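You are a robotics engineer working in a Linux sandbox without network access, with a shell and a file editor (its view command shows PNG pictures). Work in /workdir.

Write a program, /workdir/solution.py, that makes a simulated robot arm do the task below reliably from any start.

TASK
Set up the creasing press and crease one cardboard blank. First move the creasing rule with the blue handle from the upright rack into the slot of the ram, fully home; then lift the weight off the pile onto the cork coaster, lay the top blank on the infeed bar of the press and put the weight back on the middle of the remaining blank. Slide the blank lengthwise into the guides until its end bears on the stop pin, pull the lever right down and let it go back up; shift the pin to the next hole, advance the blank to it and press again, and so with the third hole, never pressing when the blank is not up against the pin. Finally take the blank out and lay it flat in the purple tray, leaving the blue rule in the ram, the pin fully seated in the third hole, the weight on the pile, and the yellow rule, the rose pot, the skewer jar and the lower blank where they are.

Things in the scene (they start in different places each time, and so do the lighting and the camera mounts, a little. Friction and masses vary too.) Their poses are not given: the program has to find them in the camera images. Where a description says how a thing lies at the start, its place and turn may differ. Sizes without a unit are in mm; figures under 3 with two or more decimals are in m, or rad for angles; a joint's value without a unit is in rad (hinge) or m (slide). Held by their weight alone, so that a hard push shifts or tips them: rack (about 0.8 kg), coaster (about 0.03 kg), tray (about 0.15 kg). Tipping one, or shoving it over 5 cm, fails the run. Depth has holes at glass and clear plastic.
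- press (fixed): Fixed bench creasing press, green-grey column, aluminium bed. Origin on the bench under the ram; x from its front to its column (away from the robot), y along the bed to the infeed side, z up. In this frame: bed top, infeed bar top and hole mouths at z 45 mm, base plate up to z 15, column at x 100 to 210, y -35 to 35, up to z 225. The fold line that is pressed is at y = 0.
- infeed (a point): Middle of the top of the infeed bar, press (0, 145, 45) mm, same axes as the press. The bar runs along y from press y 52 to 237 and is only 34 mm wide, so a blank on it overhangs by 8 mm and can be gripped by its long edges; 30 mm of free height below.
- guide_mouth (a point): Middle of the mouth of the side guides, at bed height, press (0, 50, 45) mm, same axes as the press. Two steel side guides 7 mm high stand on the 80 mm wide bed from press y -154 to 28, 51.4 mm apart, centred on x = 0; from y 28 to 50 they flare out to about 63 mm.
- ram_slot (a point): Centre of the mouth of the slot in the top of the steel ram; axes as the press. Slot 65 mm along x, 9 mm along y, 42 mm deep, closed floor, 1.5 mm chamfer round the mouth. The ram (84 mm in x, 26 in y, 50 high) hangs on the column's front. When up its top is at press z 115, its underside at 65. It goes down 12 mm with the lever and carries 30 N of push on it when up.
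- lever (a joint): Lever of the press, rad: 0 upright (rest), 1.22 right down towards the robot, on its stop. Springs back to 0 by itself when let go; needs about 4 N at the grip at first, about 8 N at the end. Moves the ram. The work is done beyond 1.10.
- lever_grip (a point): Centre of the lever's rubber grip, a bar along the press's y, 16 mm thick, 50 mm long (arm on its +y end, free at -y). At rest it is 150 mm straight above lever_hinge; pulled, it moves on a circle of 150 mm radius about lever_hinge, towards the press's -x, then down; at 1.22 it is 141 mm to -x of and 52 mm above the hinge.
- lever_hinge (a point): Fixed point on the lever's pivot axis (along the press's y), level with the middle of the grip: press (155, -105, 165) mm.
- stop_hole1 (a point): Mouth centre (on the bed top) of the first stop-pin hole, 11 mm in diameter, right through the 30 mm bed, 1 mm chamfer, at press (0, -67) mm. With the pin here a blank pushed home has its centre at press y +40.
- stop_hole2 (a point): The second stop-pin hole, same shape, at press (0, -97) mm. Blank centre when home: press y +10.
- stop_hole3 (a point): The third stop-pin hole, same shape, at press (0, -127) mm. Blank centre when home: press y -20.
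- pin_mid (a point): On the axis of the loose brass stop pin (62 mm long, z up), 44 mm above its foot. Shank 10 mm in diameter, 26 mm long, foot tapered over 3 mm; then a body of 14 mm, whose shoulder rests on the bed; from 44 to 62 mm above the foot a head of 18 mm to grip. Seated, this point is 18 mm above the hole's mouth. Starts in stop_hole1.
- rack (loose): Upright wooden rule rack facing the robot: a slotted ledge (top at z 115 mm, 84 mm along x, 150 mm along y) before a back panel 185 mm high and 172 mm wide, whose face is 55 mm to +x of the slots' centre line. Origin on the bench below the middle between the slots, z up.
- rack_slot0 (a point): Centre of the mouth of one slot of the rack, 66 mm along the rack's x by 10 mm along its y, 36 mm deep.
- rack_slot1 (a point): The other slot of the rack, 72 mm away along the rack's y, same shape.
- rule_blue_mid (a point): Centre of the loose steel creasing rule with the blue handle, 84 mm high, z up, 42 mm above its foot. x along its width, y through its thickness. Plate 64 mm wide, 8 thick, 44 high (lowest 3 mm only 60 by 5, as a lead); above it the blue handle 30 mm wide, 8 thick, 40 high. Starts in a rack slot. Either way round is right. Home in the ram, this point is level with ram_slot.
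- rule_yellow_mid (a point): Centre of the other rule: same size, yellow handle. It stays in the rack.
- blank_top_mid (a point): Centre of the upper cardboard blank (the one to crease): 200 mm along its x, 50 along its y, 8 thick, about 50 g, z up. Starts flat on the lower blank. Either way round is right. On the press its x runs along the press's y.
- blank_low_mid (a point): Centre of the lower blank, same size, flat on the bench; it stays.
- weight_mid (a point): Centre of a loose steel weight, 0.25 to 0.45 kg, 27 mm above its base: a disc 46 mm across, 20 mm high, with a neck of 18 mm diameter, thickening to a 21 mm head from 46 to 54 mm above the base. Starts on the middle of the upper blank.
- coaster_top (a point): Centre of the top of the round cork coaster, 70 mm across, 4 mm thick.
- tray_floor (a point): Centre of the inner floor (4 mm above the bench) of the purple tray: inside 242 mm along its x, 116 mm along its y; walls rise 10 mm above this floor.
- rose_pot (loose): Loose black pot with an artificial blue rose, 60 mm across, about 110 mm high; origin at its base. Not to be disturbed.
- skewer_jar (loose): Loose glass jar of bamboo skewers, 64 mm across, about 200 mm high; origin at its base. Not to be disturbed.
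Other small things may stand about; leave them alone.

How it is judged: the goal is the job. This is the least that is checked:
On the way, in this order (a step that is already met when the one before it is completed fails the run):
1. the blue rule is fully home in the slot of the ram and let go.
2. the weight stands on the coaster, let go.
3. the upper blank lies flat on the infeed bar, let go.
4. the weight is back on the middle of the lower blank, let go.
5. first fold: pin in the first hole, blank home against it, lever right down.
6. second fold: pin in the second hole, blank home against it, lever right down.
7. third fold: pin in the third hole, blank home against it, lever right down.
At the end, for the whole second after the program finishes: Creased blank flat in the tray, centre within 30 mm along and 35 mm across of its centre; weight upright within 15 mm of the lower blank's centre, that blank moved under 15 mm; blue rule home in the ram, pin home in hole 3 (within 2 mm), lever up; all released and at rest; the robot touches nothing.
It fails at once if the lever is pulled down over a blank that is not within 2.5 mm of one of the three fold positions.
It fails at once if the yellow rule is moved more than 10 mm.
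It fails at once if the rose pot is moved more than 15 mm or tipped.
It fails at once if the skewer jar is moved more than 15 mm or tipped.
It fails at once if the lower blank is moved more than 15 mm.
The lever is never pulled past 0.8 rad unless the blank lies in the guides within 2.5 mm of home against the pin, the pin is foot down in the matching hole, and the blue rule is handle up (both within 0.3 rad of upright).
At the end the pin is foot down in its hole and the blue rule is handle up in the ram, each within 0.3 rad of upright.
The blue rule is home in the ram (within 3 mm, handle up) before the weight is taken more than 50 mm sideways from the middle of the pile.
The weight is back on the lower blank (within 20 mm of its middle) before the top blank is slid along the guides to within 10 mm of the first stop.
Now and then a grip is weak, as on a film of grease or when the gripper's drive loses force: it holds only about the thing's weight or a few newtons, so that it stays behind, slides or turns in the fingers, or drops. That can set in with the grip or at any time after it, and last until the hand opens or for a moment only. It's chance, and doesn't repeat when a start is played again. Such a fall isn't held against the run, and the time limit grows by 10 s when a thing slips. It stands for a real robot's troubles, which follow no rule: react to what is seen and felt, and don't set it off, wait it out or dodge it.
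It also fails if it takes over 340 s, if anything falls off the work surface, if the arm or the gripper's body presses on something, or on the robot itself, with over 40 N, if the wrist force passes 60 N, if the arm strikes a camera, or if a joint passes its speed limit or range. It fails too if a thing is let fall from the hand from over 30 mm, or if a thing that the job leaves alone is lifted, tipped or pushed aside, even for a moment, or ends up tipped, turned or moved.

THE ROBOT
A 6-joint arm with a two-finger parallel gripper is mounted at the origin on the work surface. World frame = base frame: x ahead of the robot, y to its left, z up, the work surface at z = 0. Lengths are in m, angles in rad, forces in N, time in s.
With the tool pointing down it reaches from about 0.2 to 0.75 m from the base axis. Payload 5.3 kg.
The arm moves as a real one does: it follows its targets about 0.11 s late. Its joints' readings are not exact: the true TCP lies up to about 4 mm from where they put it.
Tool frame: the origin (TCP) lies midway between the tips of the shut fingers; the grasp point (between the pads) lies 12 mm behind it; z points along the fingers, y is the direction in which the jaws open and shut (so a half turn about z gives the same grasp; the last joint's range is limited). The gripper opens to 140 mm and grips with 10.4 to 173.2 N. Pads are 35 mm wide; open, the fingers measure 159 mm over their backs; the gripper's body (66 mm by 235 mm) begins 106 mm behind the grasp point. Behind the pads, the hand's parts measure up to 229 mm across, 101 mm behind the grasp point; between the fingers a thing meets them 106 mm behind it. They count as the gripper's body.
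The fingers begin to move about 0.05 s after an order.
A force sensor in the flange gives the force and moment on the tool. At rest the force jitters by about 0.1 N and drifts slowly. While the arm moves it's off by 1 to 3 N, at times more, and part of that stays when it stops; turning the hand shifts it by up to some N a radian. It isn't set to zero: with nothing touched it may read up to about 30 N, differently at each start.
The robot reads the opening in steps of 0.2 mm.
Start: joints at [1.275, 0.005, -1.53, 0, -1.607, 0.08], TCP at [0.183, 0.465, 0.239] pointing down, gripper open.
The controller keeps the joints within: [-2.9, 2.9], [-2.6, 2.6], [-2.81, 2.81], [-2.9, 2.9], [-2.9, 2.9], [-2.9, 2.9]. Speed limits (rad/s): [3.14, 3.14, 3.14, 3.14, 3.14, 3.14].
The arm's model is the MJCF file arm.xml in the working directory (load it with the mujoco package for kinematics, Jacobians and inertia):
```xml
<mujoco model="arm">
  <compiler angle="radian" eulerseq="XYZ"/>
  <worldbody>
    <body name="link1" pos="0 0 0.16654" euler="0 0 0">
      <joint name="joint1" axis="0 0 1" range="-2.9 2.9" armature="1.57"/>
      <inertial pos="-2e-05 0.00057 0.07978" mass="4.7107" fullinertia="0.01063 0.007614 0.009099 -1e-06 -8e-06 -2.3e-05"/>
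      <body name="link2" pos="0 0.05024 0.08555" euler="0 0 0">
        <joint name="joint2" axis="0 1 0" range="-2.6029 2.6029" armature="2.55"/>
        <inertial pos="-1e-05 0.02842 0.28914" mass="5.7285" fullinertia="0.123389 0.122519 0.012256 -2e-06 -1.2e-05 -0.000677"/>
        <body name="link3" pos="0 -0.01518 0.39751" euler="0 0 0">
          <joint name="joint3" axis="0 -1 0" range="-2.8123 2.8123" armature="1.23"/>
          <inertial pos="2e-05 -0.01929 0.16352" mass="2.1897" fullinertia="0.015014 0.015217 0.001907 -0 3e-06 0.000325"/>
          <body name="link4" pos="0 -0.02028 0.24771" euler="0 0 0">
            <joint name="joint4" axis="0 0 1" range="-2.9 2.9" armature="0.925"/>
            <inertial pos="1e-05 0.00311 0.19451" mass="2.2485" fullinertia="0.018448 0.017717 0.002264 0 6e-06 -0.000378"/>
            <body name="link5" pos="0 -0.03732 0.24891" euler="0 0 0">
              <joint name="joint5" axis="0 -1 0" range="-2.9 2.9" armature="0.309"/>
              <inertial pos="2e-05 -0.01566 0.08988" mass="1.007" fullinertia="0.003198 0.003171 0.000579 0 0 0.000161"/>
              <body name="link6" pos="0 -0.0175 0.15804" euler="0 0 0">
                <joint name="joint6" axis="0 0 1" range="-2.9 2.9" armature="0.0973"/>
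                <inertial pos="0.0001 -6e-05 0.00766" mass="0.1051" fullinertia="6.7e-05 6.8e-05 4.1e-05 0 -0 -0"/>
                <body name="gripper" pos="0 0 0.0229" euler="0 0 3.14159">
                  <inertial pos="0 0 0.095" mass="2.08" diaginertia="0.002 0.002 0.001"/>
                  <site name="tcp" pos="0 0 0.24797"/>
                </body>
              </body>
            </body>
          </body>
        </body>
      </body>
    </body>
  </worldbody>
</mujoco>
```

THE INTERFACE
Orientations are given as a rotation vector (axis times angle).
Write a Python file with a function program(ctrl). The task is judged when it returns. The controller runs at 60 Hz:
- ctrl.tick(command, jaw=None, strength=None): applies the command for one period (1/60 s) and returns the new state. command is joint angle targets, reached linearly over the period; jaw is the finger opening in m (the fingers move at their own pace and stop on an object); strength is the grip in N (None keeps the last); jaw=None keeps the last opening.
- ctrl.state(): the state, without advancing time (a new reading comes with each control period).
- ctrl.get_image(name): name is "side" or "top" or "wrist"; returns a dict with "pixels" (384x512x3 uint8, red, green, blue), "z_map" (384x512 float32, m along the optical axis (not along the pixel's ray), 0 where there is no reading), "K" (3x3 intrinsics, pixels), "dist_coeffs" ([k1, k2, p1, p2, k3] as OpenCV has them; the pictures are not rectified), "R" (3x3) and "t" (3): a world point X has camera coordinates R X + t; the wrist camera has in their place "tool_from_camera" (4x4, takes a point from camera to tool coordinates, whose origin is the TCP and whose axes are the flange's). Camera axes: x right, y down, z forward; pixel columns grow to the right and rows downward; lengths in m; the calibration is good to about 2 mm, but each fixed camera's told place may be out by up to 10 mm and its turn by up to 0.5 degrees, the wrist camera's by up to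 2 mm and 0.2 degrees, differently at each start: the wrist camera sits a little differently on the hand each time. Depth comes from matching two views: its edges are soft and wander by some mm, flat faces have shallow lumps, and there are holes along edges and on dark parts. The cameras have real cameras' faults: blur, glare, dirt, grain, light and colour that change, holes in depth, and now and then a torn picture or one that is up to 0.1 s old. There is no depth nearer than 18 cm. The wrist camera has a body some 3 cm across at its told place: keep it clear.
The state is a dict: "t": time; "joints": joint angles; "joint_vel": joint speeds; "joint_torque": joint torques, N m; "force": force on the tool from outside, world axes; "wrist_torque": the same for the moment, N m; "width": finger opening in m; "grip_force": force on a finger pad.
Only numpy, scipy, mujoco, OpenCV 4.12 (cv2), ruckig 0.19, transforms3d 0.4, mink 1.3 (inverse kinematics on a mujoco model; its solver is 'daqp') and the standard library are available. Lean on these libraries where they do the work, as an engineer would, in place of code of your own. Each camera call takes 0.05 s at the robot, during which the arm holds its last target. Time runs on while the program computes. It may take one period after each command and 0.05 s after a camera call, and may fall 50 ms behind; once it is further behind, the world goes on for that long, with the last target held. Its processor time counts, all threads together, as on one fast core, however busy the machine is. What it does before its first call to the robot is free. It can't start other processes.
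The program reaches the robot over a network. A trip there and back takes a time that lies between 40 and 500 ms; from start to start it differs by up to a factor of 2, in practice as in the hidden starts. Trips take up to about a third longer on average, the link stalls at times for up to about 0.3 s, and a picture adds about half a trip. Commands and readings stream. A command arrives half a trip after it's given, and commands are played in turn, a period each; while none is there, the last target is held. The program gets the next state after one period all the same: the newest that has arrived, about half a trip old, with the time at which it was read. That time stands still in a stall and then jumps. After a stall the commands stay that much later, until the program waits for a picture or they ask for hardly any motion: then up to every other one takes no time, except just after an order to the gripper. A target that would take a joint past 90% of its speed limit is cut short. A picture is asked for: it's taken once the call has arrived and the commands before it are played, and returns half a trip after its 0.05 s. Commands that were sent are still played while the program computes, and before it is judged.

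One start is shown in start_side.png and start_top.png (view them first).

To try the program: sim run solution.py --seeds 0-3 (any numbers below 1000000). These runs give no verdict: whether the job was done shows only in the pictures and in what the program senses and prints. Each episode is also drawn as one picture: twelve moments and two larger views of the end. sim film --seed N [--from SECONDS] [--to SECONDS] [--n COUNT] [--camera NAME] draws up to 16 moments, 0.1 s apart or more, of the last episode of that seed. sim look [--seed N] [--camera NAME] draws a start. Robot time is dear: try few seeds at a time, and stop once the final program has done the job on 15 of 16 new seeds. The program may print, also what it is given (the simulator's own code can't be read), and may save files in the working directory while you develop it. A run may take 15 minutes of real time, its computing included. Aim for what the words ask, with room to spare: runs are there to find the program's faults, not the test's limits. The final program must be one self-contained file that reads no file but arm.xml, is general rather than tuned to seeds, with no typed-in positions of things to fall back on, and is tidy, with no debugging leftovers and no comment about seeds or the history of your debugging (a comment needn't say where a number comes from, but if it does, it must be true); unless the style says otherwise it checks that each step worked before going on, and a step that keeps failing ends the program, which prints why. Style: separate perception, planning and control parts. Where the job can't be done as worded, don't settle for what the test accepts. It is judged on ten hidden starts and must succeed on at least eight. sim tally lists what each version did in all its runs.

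View /workdir/start_side.png

View /workdir/start_top.png

```bash
cd /workdir; ls -la; cat arm.xml; sim --help; sim run --help; sim film --help; sim look --help; nproc; free -g; python -V; pip list 2>/dev/null
```

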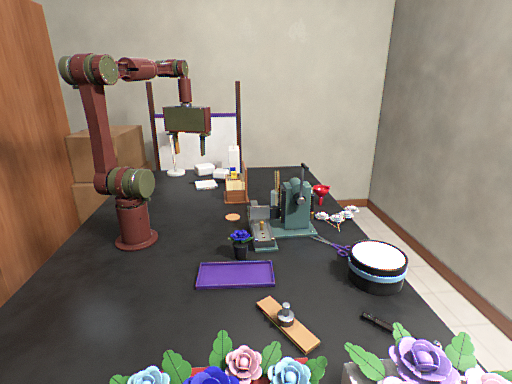

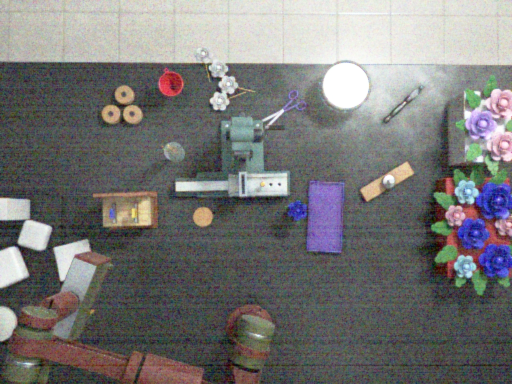

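```text
total 700
drwxr-xr-x  3 agent agent   4096 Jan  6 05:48 .
drwxr-xr-x 23 root  root    4096 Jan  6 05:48 ..
-rw-r--r--  1 agent agent   2087 Jan  1  1970 arm.xml
drwxr-xr-x  2 agent agent   4096 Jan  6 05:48 pics
-rw-r--r--  1 agent agent 315587 Jan  1  1970 start_side.png
-rw-r--r--  1 agent agent 377555 Jan  1  1970 start_top.png
<mujoco model="arm">
  <compiler angle="radian" eulerseq="XYZ"/>
  <worldbody>
    <body name="link1" pos="0 0 0.16654" euler="0 0 0">
      <joint name="joint1" axis="0 0 1" range="-2.9 2.9" armature="1.57"/>
      <inertial pos="-2e-05 0.00057 0.07978" mass="4.7107" fullinertia="0.01063 0.007614 0.009099 -1e-06 -8e-06 -2.3e-05"/>
      <body name="link2" pos="0 0.05024 0.08555" euler="0 0 0">
        <joint name="joint2" axis="0 1 0" range="-2.6029 2.6029" armature="2.55"/>
        <inertial pos="-1e-05 0.02842 0.28914" mass="5.7285" fullinertia="0.123389 0.122519 0.012256 -2e-06 -1.2e-05 -0.000677"/>
        <body name="link3" pos="0 -0.01518 0.39751" euler="0 0 0">
          <joint name="joint3" axis="0 -1 0" range="-2.8123 2.8123" armature="1.23"/>
          <inertial pos="2e-05 -0.01929 0.16352" mass="2.1897" fullinertia="0.015014 0.015217 0.001907 -0 3e-06 0.000325"/>
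          <body name="link4" pos="0 -0.02028 0.24771" euler="0 0 0">
            <joint name="joint4" axis="0 0 1" range="-2.9 2.9" armature="0.925"/>
            <inertial pos="1e-05 0.00311 0.19451" mass="2.2485" fullinertia="0.018448 0.017717 0.002264 0 6e-06 -0.000378"/>
            <body name="link5" pos="0 -0.03732 0.24891" euler="0 0 0">
              <joint name="joint5" axis="0 -1 0" range="-2.9 2.9" armature="0.309"/>
              <inertial pos="2e-05 -0.01566 0.08988" mass="1.007" fullinertia="0.003198 0.003171 0.000579 0 0 0.000161"/>
              <body name="link6" pos="0 -0.0175 0.15804" euler="0 0 0">
                <joint name="joint6" axis="0 0 1" range="-2.9 2.9" armature="0.0973"/>
                <inertial pos="0.0001 -6e-05 0.00766" mass="0.1051" fullinertia="6.7e-05 6.8e-05 4.1e-05 0 -0 -0"/>
                <body name="gripper" pos="0 0 0.0229" euler="0 0 3.14159">
                  <inertial pos="0 0 0.095" mass="2.08" diaginertia="0.002 0.002 0.001"/>
                  <site name="tcp" pos="0 0 0.24797"/>
                </body>
              </body>
            </body>
          </body>
        </body>
      </body>
    </body>
  </worldbody>
</mujoco>usage: sim [-h] {run,look,film,tally} ...

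positional arguments:
  {run,look,film,tally}

options:
  -h, --help            show this help message and exit
usage: sim run [-h] [--seeds SEEDS] [--film] program

positional arguments:
  program

options:
  -h, --help     show this help message and exit
  --seeds SEEDS
  --film
usage: sim film [-h] [--seed SEED] [--from START] [--to STOP] [--n N]
                [--camera CAMERA]

options:
  -h, --help       show this help message and exit
  --seed SEED
  --from START
  --to STOP
  --n N
  --camera CAMERA
usage: sim look [-h] [--seed SEED] [--camera CAMERA]

options:
  -h, --help       show this help message and exit
  --seed SEED
  --camera CAMERA
4
               total        used        free      shared  buff/cache   available
Mem:               7           0           6           0           0           7
Swap:              0           0           0
Python 3.13.15
```

```bash
cd /workdir; for s in 0 1 2 3 4 5 6 7; do sim look --seed $s --camera top; done; sim look --seed 1 --camera wrist; sim look --seed 1; ls pics; sim tally; python -c "import matplotlib" 
```

```text
picture: /workdir/pics/look_1.png
picture: /workdir/pics/look_2.png
picture: /workdir/pics/look_3.png
picture: /workdir/pics/look_4.png
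picture: /workdir/pics/look_5.png
picture: /workdir/pics/look_6.png
picture: /workdir/pics/look_7.png
picture: /workdir/pics/look_8.png
picture: /workdir/pics/look_9.png
picture: /workdir/pics/look_10.png
look_1.png
look_10.png
look_2.png
look_3.png
look_4.png
look_5.png
look_6.png
look_7.png
look_8.png
look_9.png
no runs yet
Traceback (most recent call last):
  File "<string>", line 1, in <module>
    import matplotlib
ModuleNotFoundError: No module named 'matplotlib'
```

```bash
cd /workdir; python -c "
import cv2,numpy as np
ims=[cv2.imread(f'pics/look_{i}.png') for i in range(1,11)]
print([i.shape for i in ims])
cv2.imwrite('pics/m.png',np.vstack([np.hstack(ims[0:3]),np.hstack(ims[3:6]),np.hstack(ims[6:9])]))
"
```

View /workdir/pics/m.png

```text
[(384, 512, 3), (384, 512, 3), (384, 512, 3), (384, 512, 3), (384, 512, 3), (384, 512, 3), (384, 512, 3), (384, 512, 3), (384, 512, 3), (384, 512, 3)]
```

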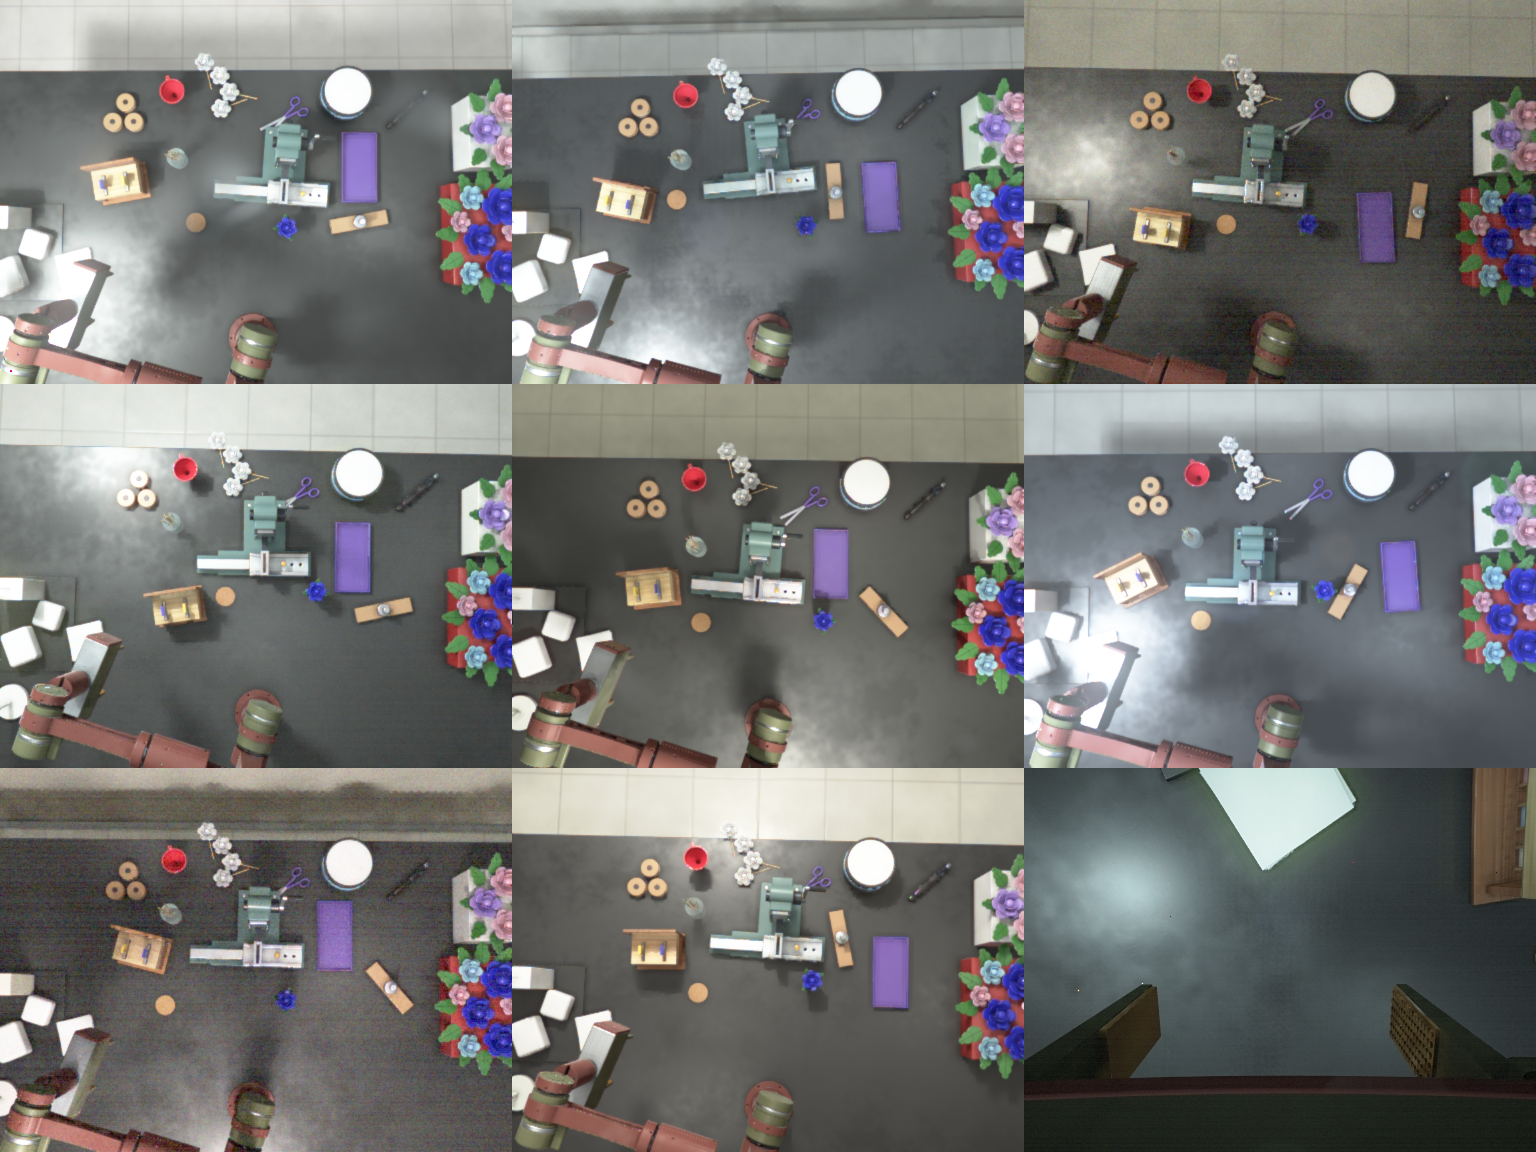

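```bash
cd /workdir; mkdir -p data dev; cat > dev/probe0.py <<'E'
import numpy as np, pickle, os, time
def program(ctrl):
    s=ctrl.state(); print(s)
    out={'state':s}
    for n in ['top','side','wrist']:
        L=[]
        for k in range(3):
            t0=ctrl.state()['t']; im=ctrl.get_image(n); L.append(im)
            s=ctrl.tick(out['state']['joints']); print(n,t0,s['t'])
        out[n]=L
        print({k:v for k,v in im.items() if k not in('pixels','z_map')})
    pickle.dump(out,open('data/start_%d.pkl'%(time.time()*1000),'wb'))
E
time sim run dev/probe0.py --seeds 0; ls data
```

```text
seed 0: ran (3.1 s)
  peaks (forces smoothed over 0.04 s; joint_speed as a share of its limit): {'wrist_N': 0.05, 'joint_speed': 0.0}
  printed:
    {'t': 0.0, 'joints': array([ 1.27518054e+00,  5.59093701e-03, -1.53021050e+00,  1.72030570e-04,
           -1.60669702e+00,  8.01499476e-02]), 'joint_vel': array([ 0.00083026, -0.00065165, -0.00144068, -0.00090242, -0.00190433,
           -0.00010316]), 'joint_torque': array([ 1.34488406e-02, -3.26399445e+01,  2.83349406e+01, -2.19061881e+00,
           -3.77628054e-02,  6.56211402e-03]), 'force': array([  3.7264957 ,   6.95808427, -11.6417621 ]), 'wrist_torque': array([ 0.17124531, -0.21772514, -0.07453837]), 'grip_force': 0.0, 'width': 0.140367}
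    top 0.0 0.1333
    top 0.1333 0.3667
    top 0.3667 0.5667
    {'K': array([[488.384     ,   0.        , 255.15866667],
           [  0.        , 488.16      , 190.46533333],
           [  0.        ,   0.        ,   1.        ]]), 'dist_coeffs': array([0., 0., 0., 0., 0.]), 'R': array([[-1.01994742e-02, -9.99947656e-01,  8.10103239e-04],
           [-9.97752842e-01,  1.01234289e-02, -6.62327941e-02],
           [ 6.62211261e-02, -1.48382249e-03, -9.97803869e-01]]), 't': array([-0.00428838,  0.51781057,  1.71173731])}
    side 0.5667 0.775
    side 0.775 0.95
    side 0.95 1.125
    {'K': array([[293.384,   0.   , 256.524],
           [  0.   , 293.432, 185.292],
           [  0.   ,   0.   ,   1.   ]]), 'dist_coeffs': array([-3.283e-02,  3.659e-02, -2.300e-04,  3.000e-05, -1.260e-02]), 'R': array([[ 0.99535426, -0.09607417,  0.00629728],
           [-0.02800899, -0.35151628, -0.93576268],
           [ 0.09211622,  0.93123899, -0.35257417]]), 't': array([-0.50630098,  0.19138304,  1.17619169])}
    wrist 1.125 1.3417
    wrist 1.3417 1.5417
    wrist 1.5417 1.7083
    {'K': array([[359.016,   0.   , 260.62 ],
           [  0.   , 359.016, 196.228],
           [  0.   ,   0.   ,   1.   ]]), 'dist_coeffs': array([0.1139, 0.    , 0.    , 0.    , 0.    ]), 'tool_from_camera': array([[-1.85040386e-04, -9.68034901e-01, -2.50815461e-01,
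             8.29207281e-02],
           [ 9.99997869e-01, -6.94834677e-04,  1.94399590e-03,
             6.07797317e-03],
           [-2.05613116e-03, -2.50814567e-01,  9.68032967e-01,
            -2.08668182e-01],
           [ 0.00000000e+00,  0.00000000e+00,  0.00000000e+00,
             1.00000000e+00]])}
seed 0 drawn, picture: /workdir/pics/film_1_0.png
1 run
start_1799215479208.pkl

real	0m9.577s
user	0m0.032s
sys	0m0.007s
```

```bash
cd /workdir; cat > dev/util.py <<'E'
import numpy as np, cv2, pickle, glob
def rays(im):
    u,v=np.meshgrid(np.arange(512.),np.arange(384.))
    n=cv2.undistortPoints(np.stack([u,v],-1).reshape(-1,1,2),im['K'],im['dist_coeffs']).reshape(384,512,2)
    return np.dstack([n,np.ones((384,512))])
def cloud(im,T=None):
    P=rays(im)*im['z_map'][...,None]
    if T is None: return (P-im['t'])@im['R']
    return P@T[:3,:3].T+T[:3,3]
def col(z,lo,hi,valid):
    c=cv2.applyColorMap(np.clip((z-lo)/(hi-lo)*255,0,255).astype(np.uint8),cv2.COLORMAP_TURBO); c[~valid]=0; return c
E
cat > dev/v0.py <<'E'
from util import *
d=pickle.load(open(sorted(glob.glob('data/start_*'))[0],'rb'))
rows=[]
for n in ['top','side']:
    im=d[n][0];P=cloud(im)
    rows.append(np.hstack([im['pixels'][...,::-1],col(P[...,2],-0.02,0.2,im['z_map']>0)]))
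cv2.imwrite('pics/m.png',cv2.resize(np.vstack(rows),None,fx=1.8,fy=1.8,interpolation=cv2.INTER_CUBIC))
E
python dev/v0.py
```

View /workdir/pics/m.png

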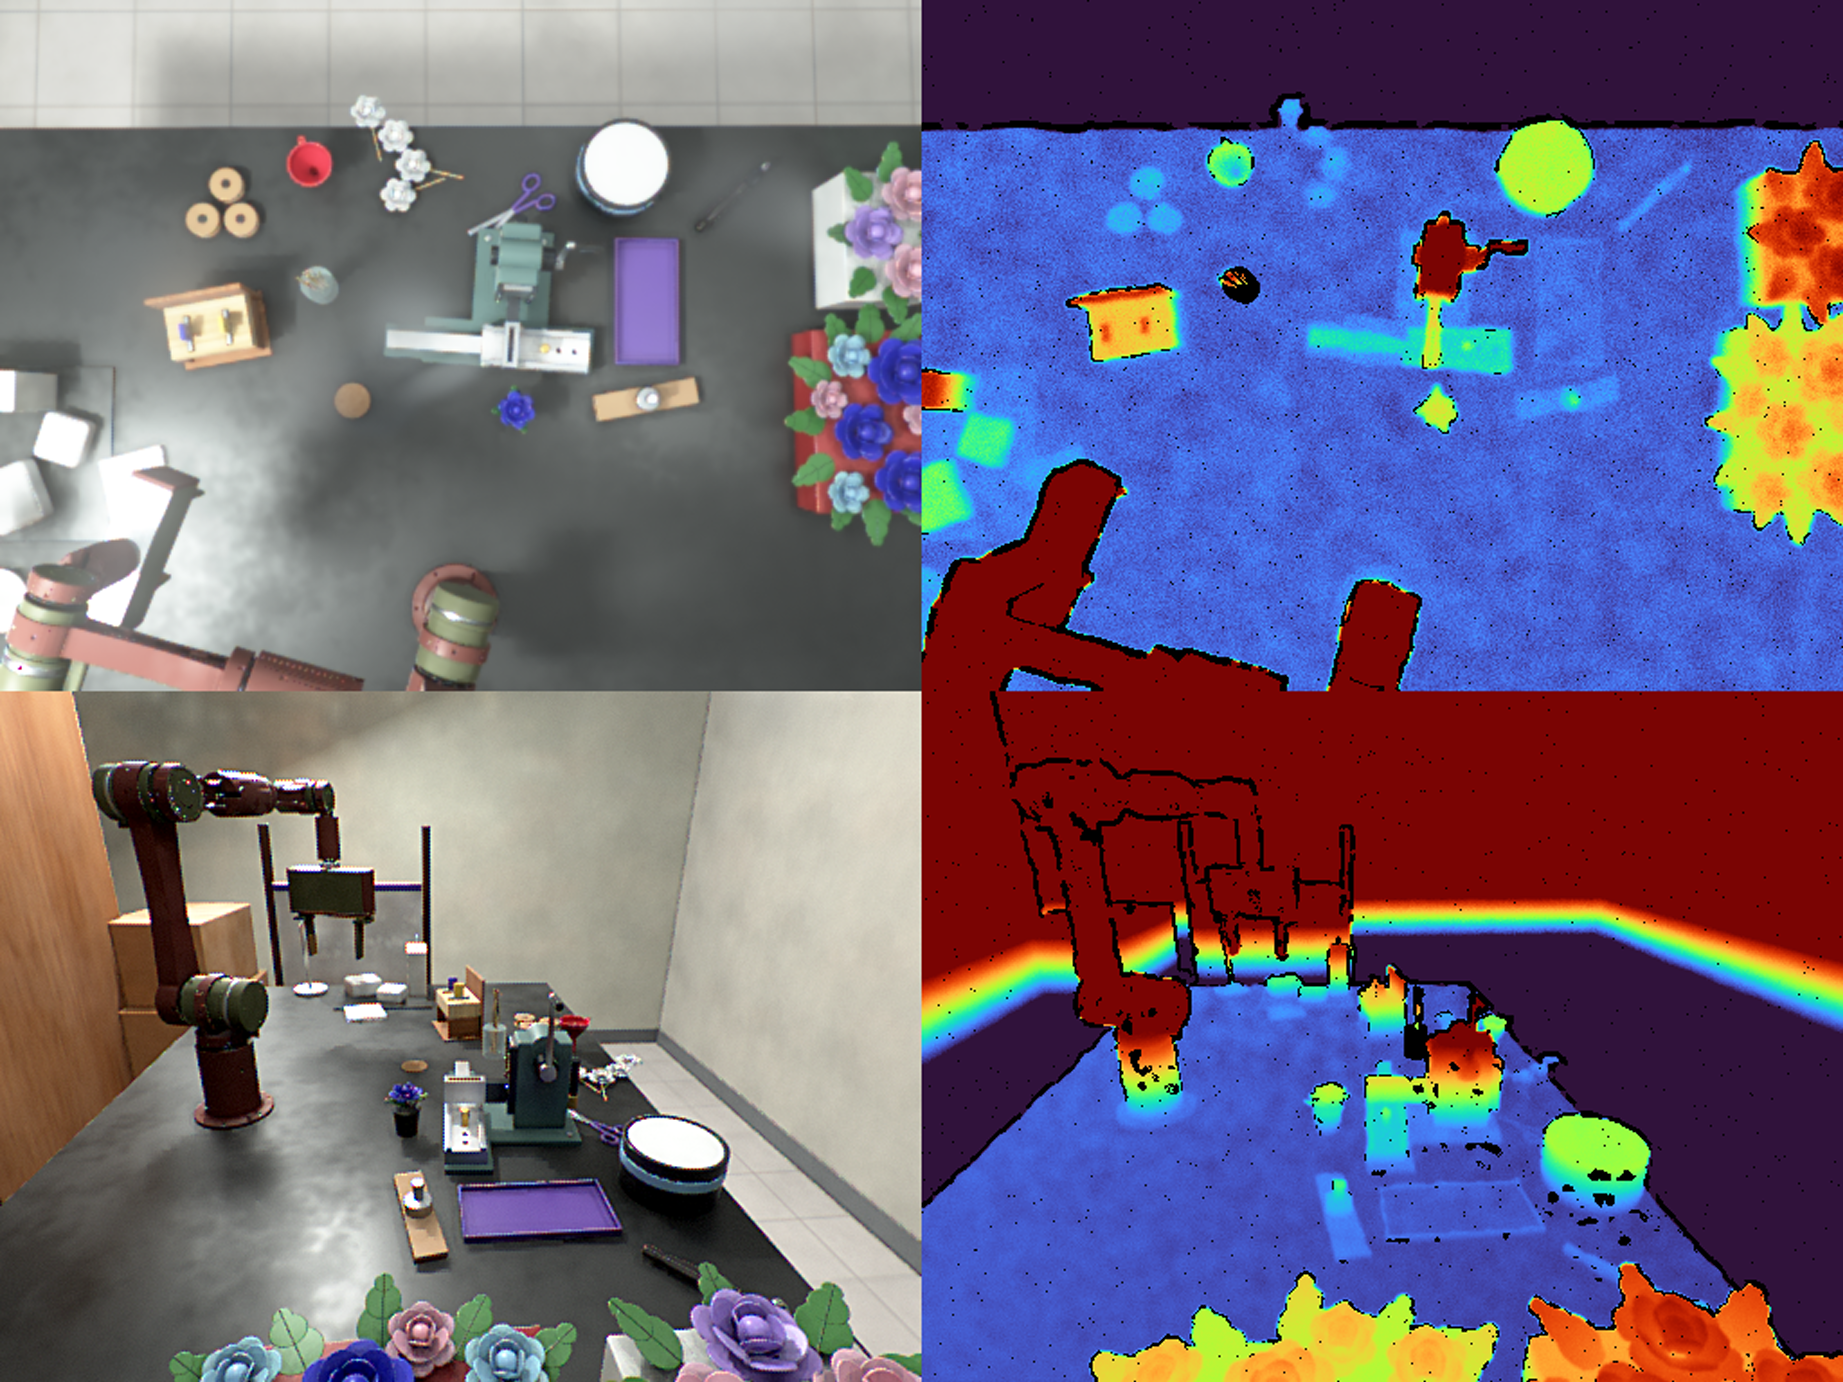

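```bash
cd /workdir; rm data/*; cat > dev/probe0.py <<'E'
import numpy as np, pickle, os, time
def program(ctrl):
    out={'state':ctrl.state()}
    out['top']=[ctrl.get_image('top') for k in range(3)]
    out['side']=[ctrl.get_image('side')]
    out['wrist']=[ctrl.get_image('wrist')]
    print(ctrl.state()['t'], out['wrist'][0]['tool_from_camera'][:3,3],out['wrist'][0]['K'][0], out['wrist'][0]['dist_coeffs'])
    pickle.dump(out,open('data/start_%d.pkl'%(time.time()*1000),'wb'))
E
for s in 0 1 2 3 4 5 6 7 8 9 10 11; do sim run dev/probe0.py --seeds $s | grep -A1 printed|tail -1; mv data/start_1* data/s$s.pkl; done; python -c "
import mink,ruckig,inspect;print(inspect.signature(mink.solve_ik),inspect.signature(mink.FrameTask.__init__))"
```

```text
    0.8167 [ 0.08292073  0.00607797 -0.20866818] [359.016   0.    260.62 ] [0.1139 0.     0.     0.     0.    ]
    0.8 [ 0.08292058  0.00607938 -0.20866617] [359.016   0.    260.62 ] [0.1139 0.     0.     0.     0.    ]
    1.0167 [ 0.08292392  0.00607844 -0.20866264] [359.016   0.    260.62 ] [0.1139 0.     0.     0.     0.    ]
    0.6833 [ 0.08292148  0.00607794 -0.20866711] [359.016   0.    260.62 ] [0.1139 0.     0.     0.     0.    ]
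    0.9 [ 0.0829195   0.00608038 -0.2086662 ] [359.016   0.    260.62 ] [0.1139 0.     0.     0.     0.    ]
    0.9583 [ 0.08292407  0.00607742 -0.20866404] [359.016   0.    260.62 ] [0.1139 0.     0.     0.     0.    ]
    0.675 [ 0.08292057  0.00607904 -0.20866672] [359.016   0.    260.62 ] [0.1139 0.     0.     0.     0.    ]
    0.675 [ 0.08291861  0.00608148 -0.20866578] [359.016   0.    260.62 ] [0.1139 0.     0.     0.     0.    ]
    0.95 [ 0.08292368  0.00607837 -0.20866312] [359.016   0.    260.62 ] [0.1139 0.     0.     0.     0.    ]
    0.925 [ 0.08292358  0.00607943 -0.20866157] [359.016   0.    260.62 ] [0.1139 0.     0.     0.     0.    ]
    0.8833 [ 0.0829213   0.00607861 -0.20866631] [359.016   0.    260.62 ] [0.1139 0.     0.     0.     0.    ]
    0.775 [ 0.0829221   0.00608064 -0.20866187] [359.016   0.    260.62 ] [0.1139 0.     0.     0.     0.    ]
(configuration: mink.configuration.Configuration, tasks: Sequence[mink.tasks.task.BaseTask], dt: float, solver: str, damping: float = 1e-12, safety_break: bool = False, limits: Optional[Sequence[mink.limits.limit.Limit]] = None, constraints: Optional[Sequence[mink.tasks.task.Task]] = None, **kwargs) -> numpy.ndarray (self, frame_name: 'str | int', frame_type: 'str', position_cost: 'npt.ArrayLike', orientation_cost: 'npt.ArrayLike', gain: 'float' = 1.0, lm_damping: 'float' = 0.0)
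```

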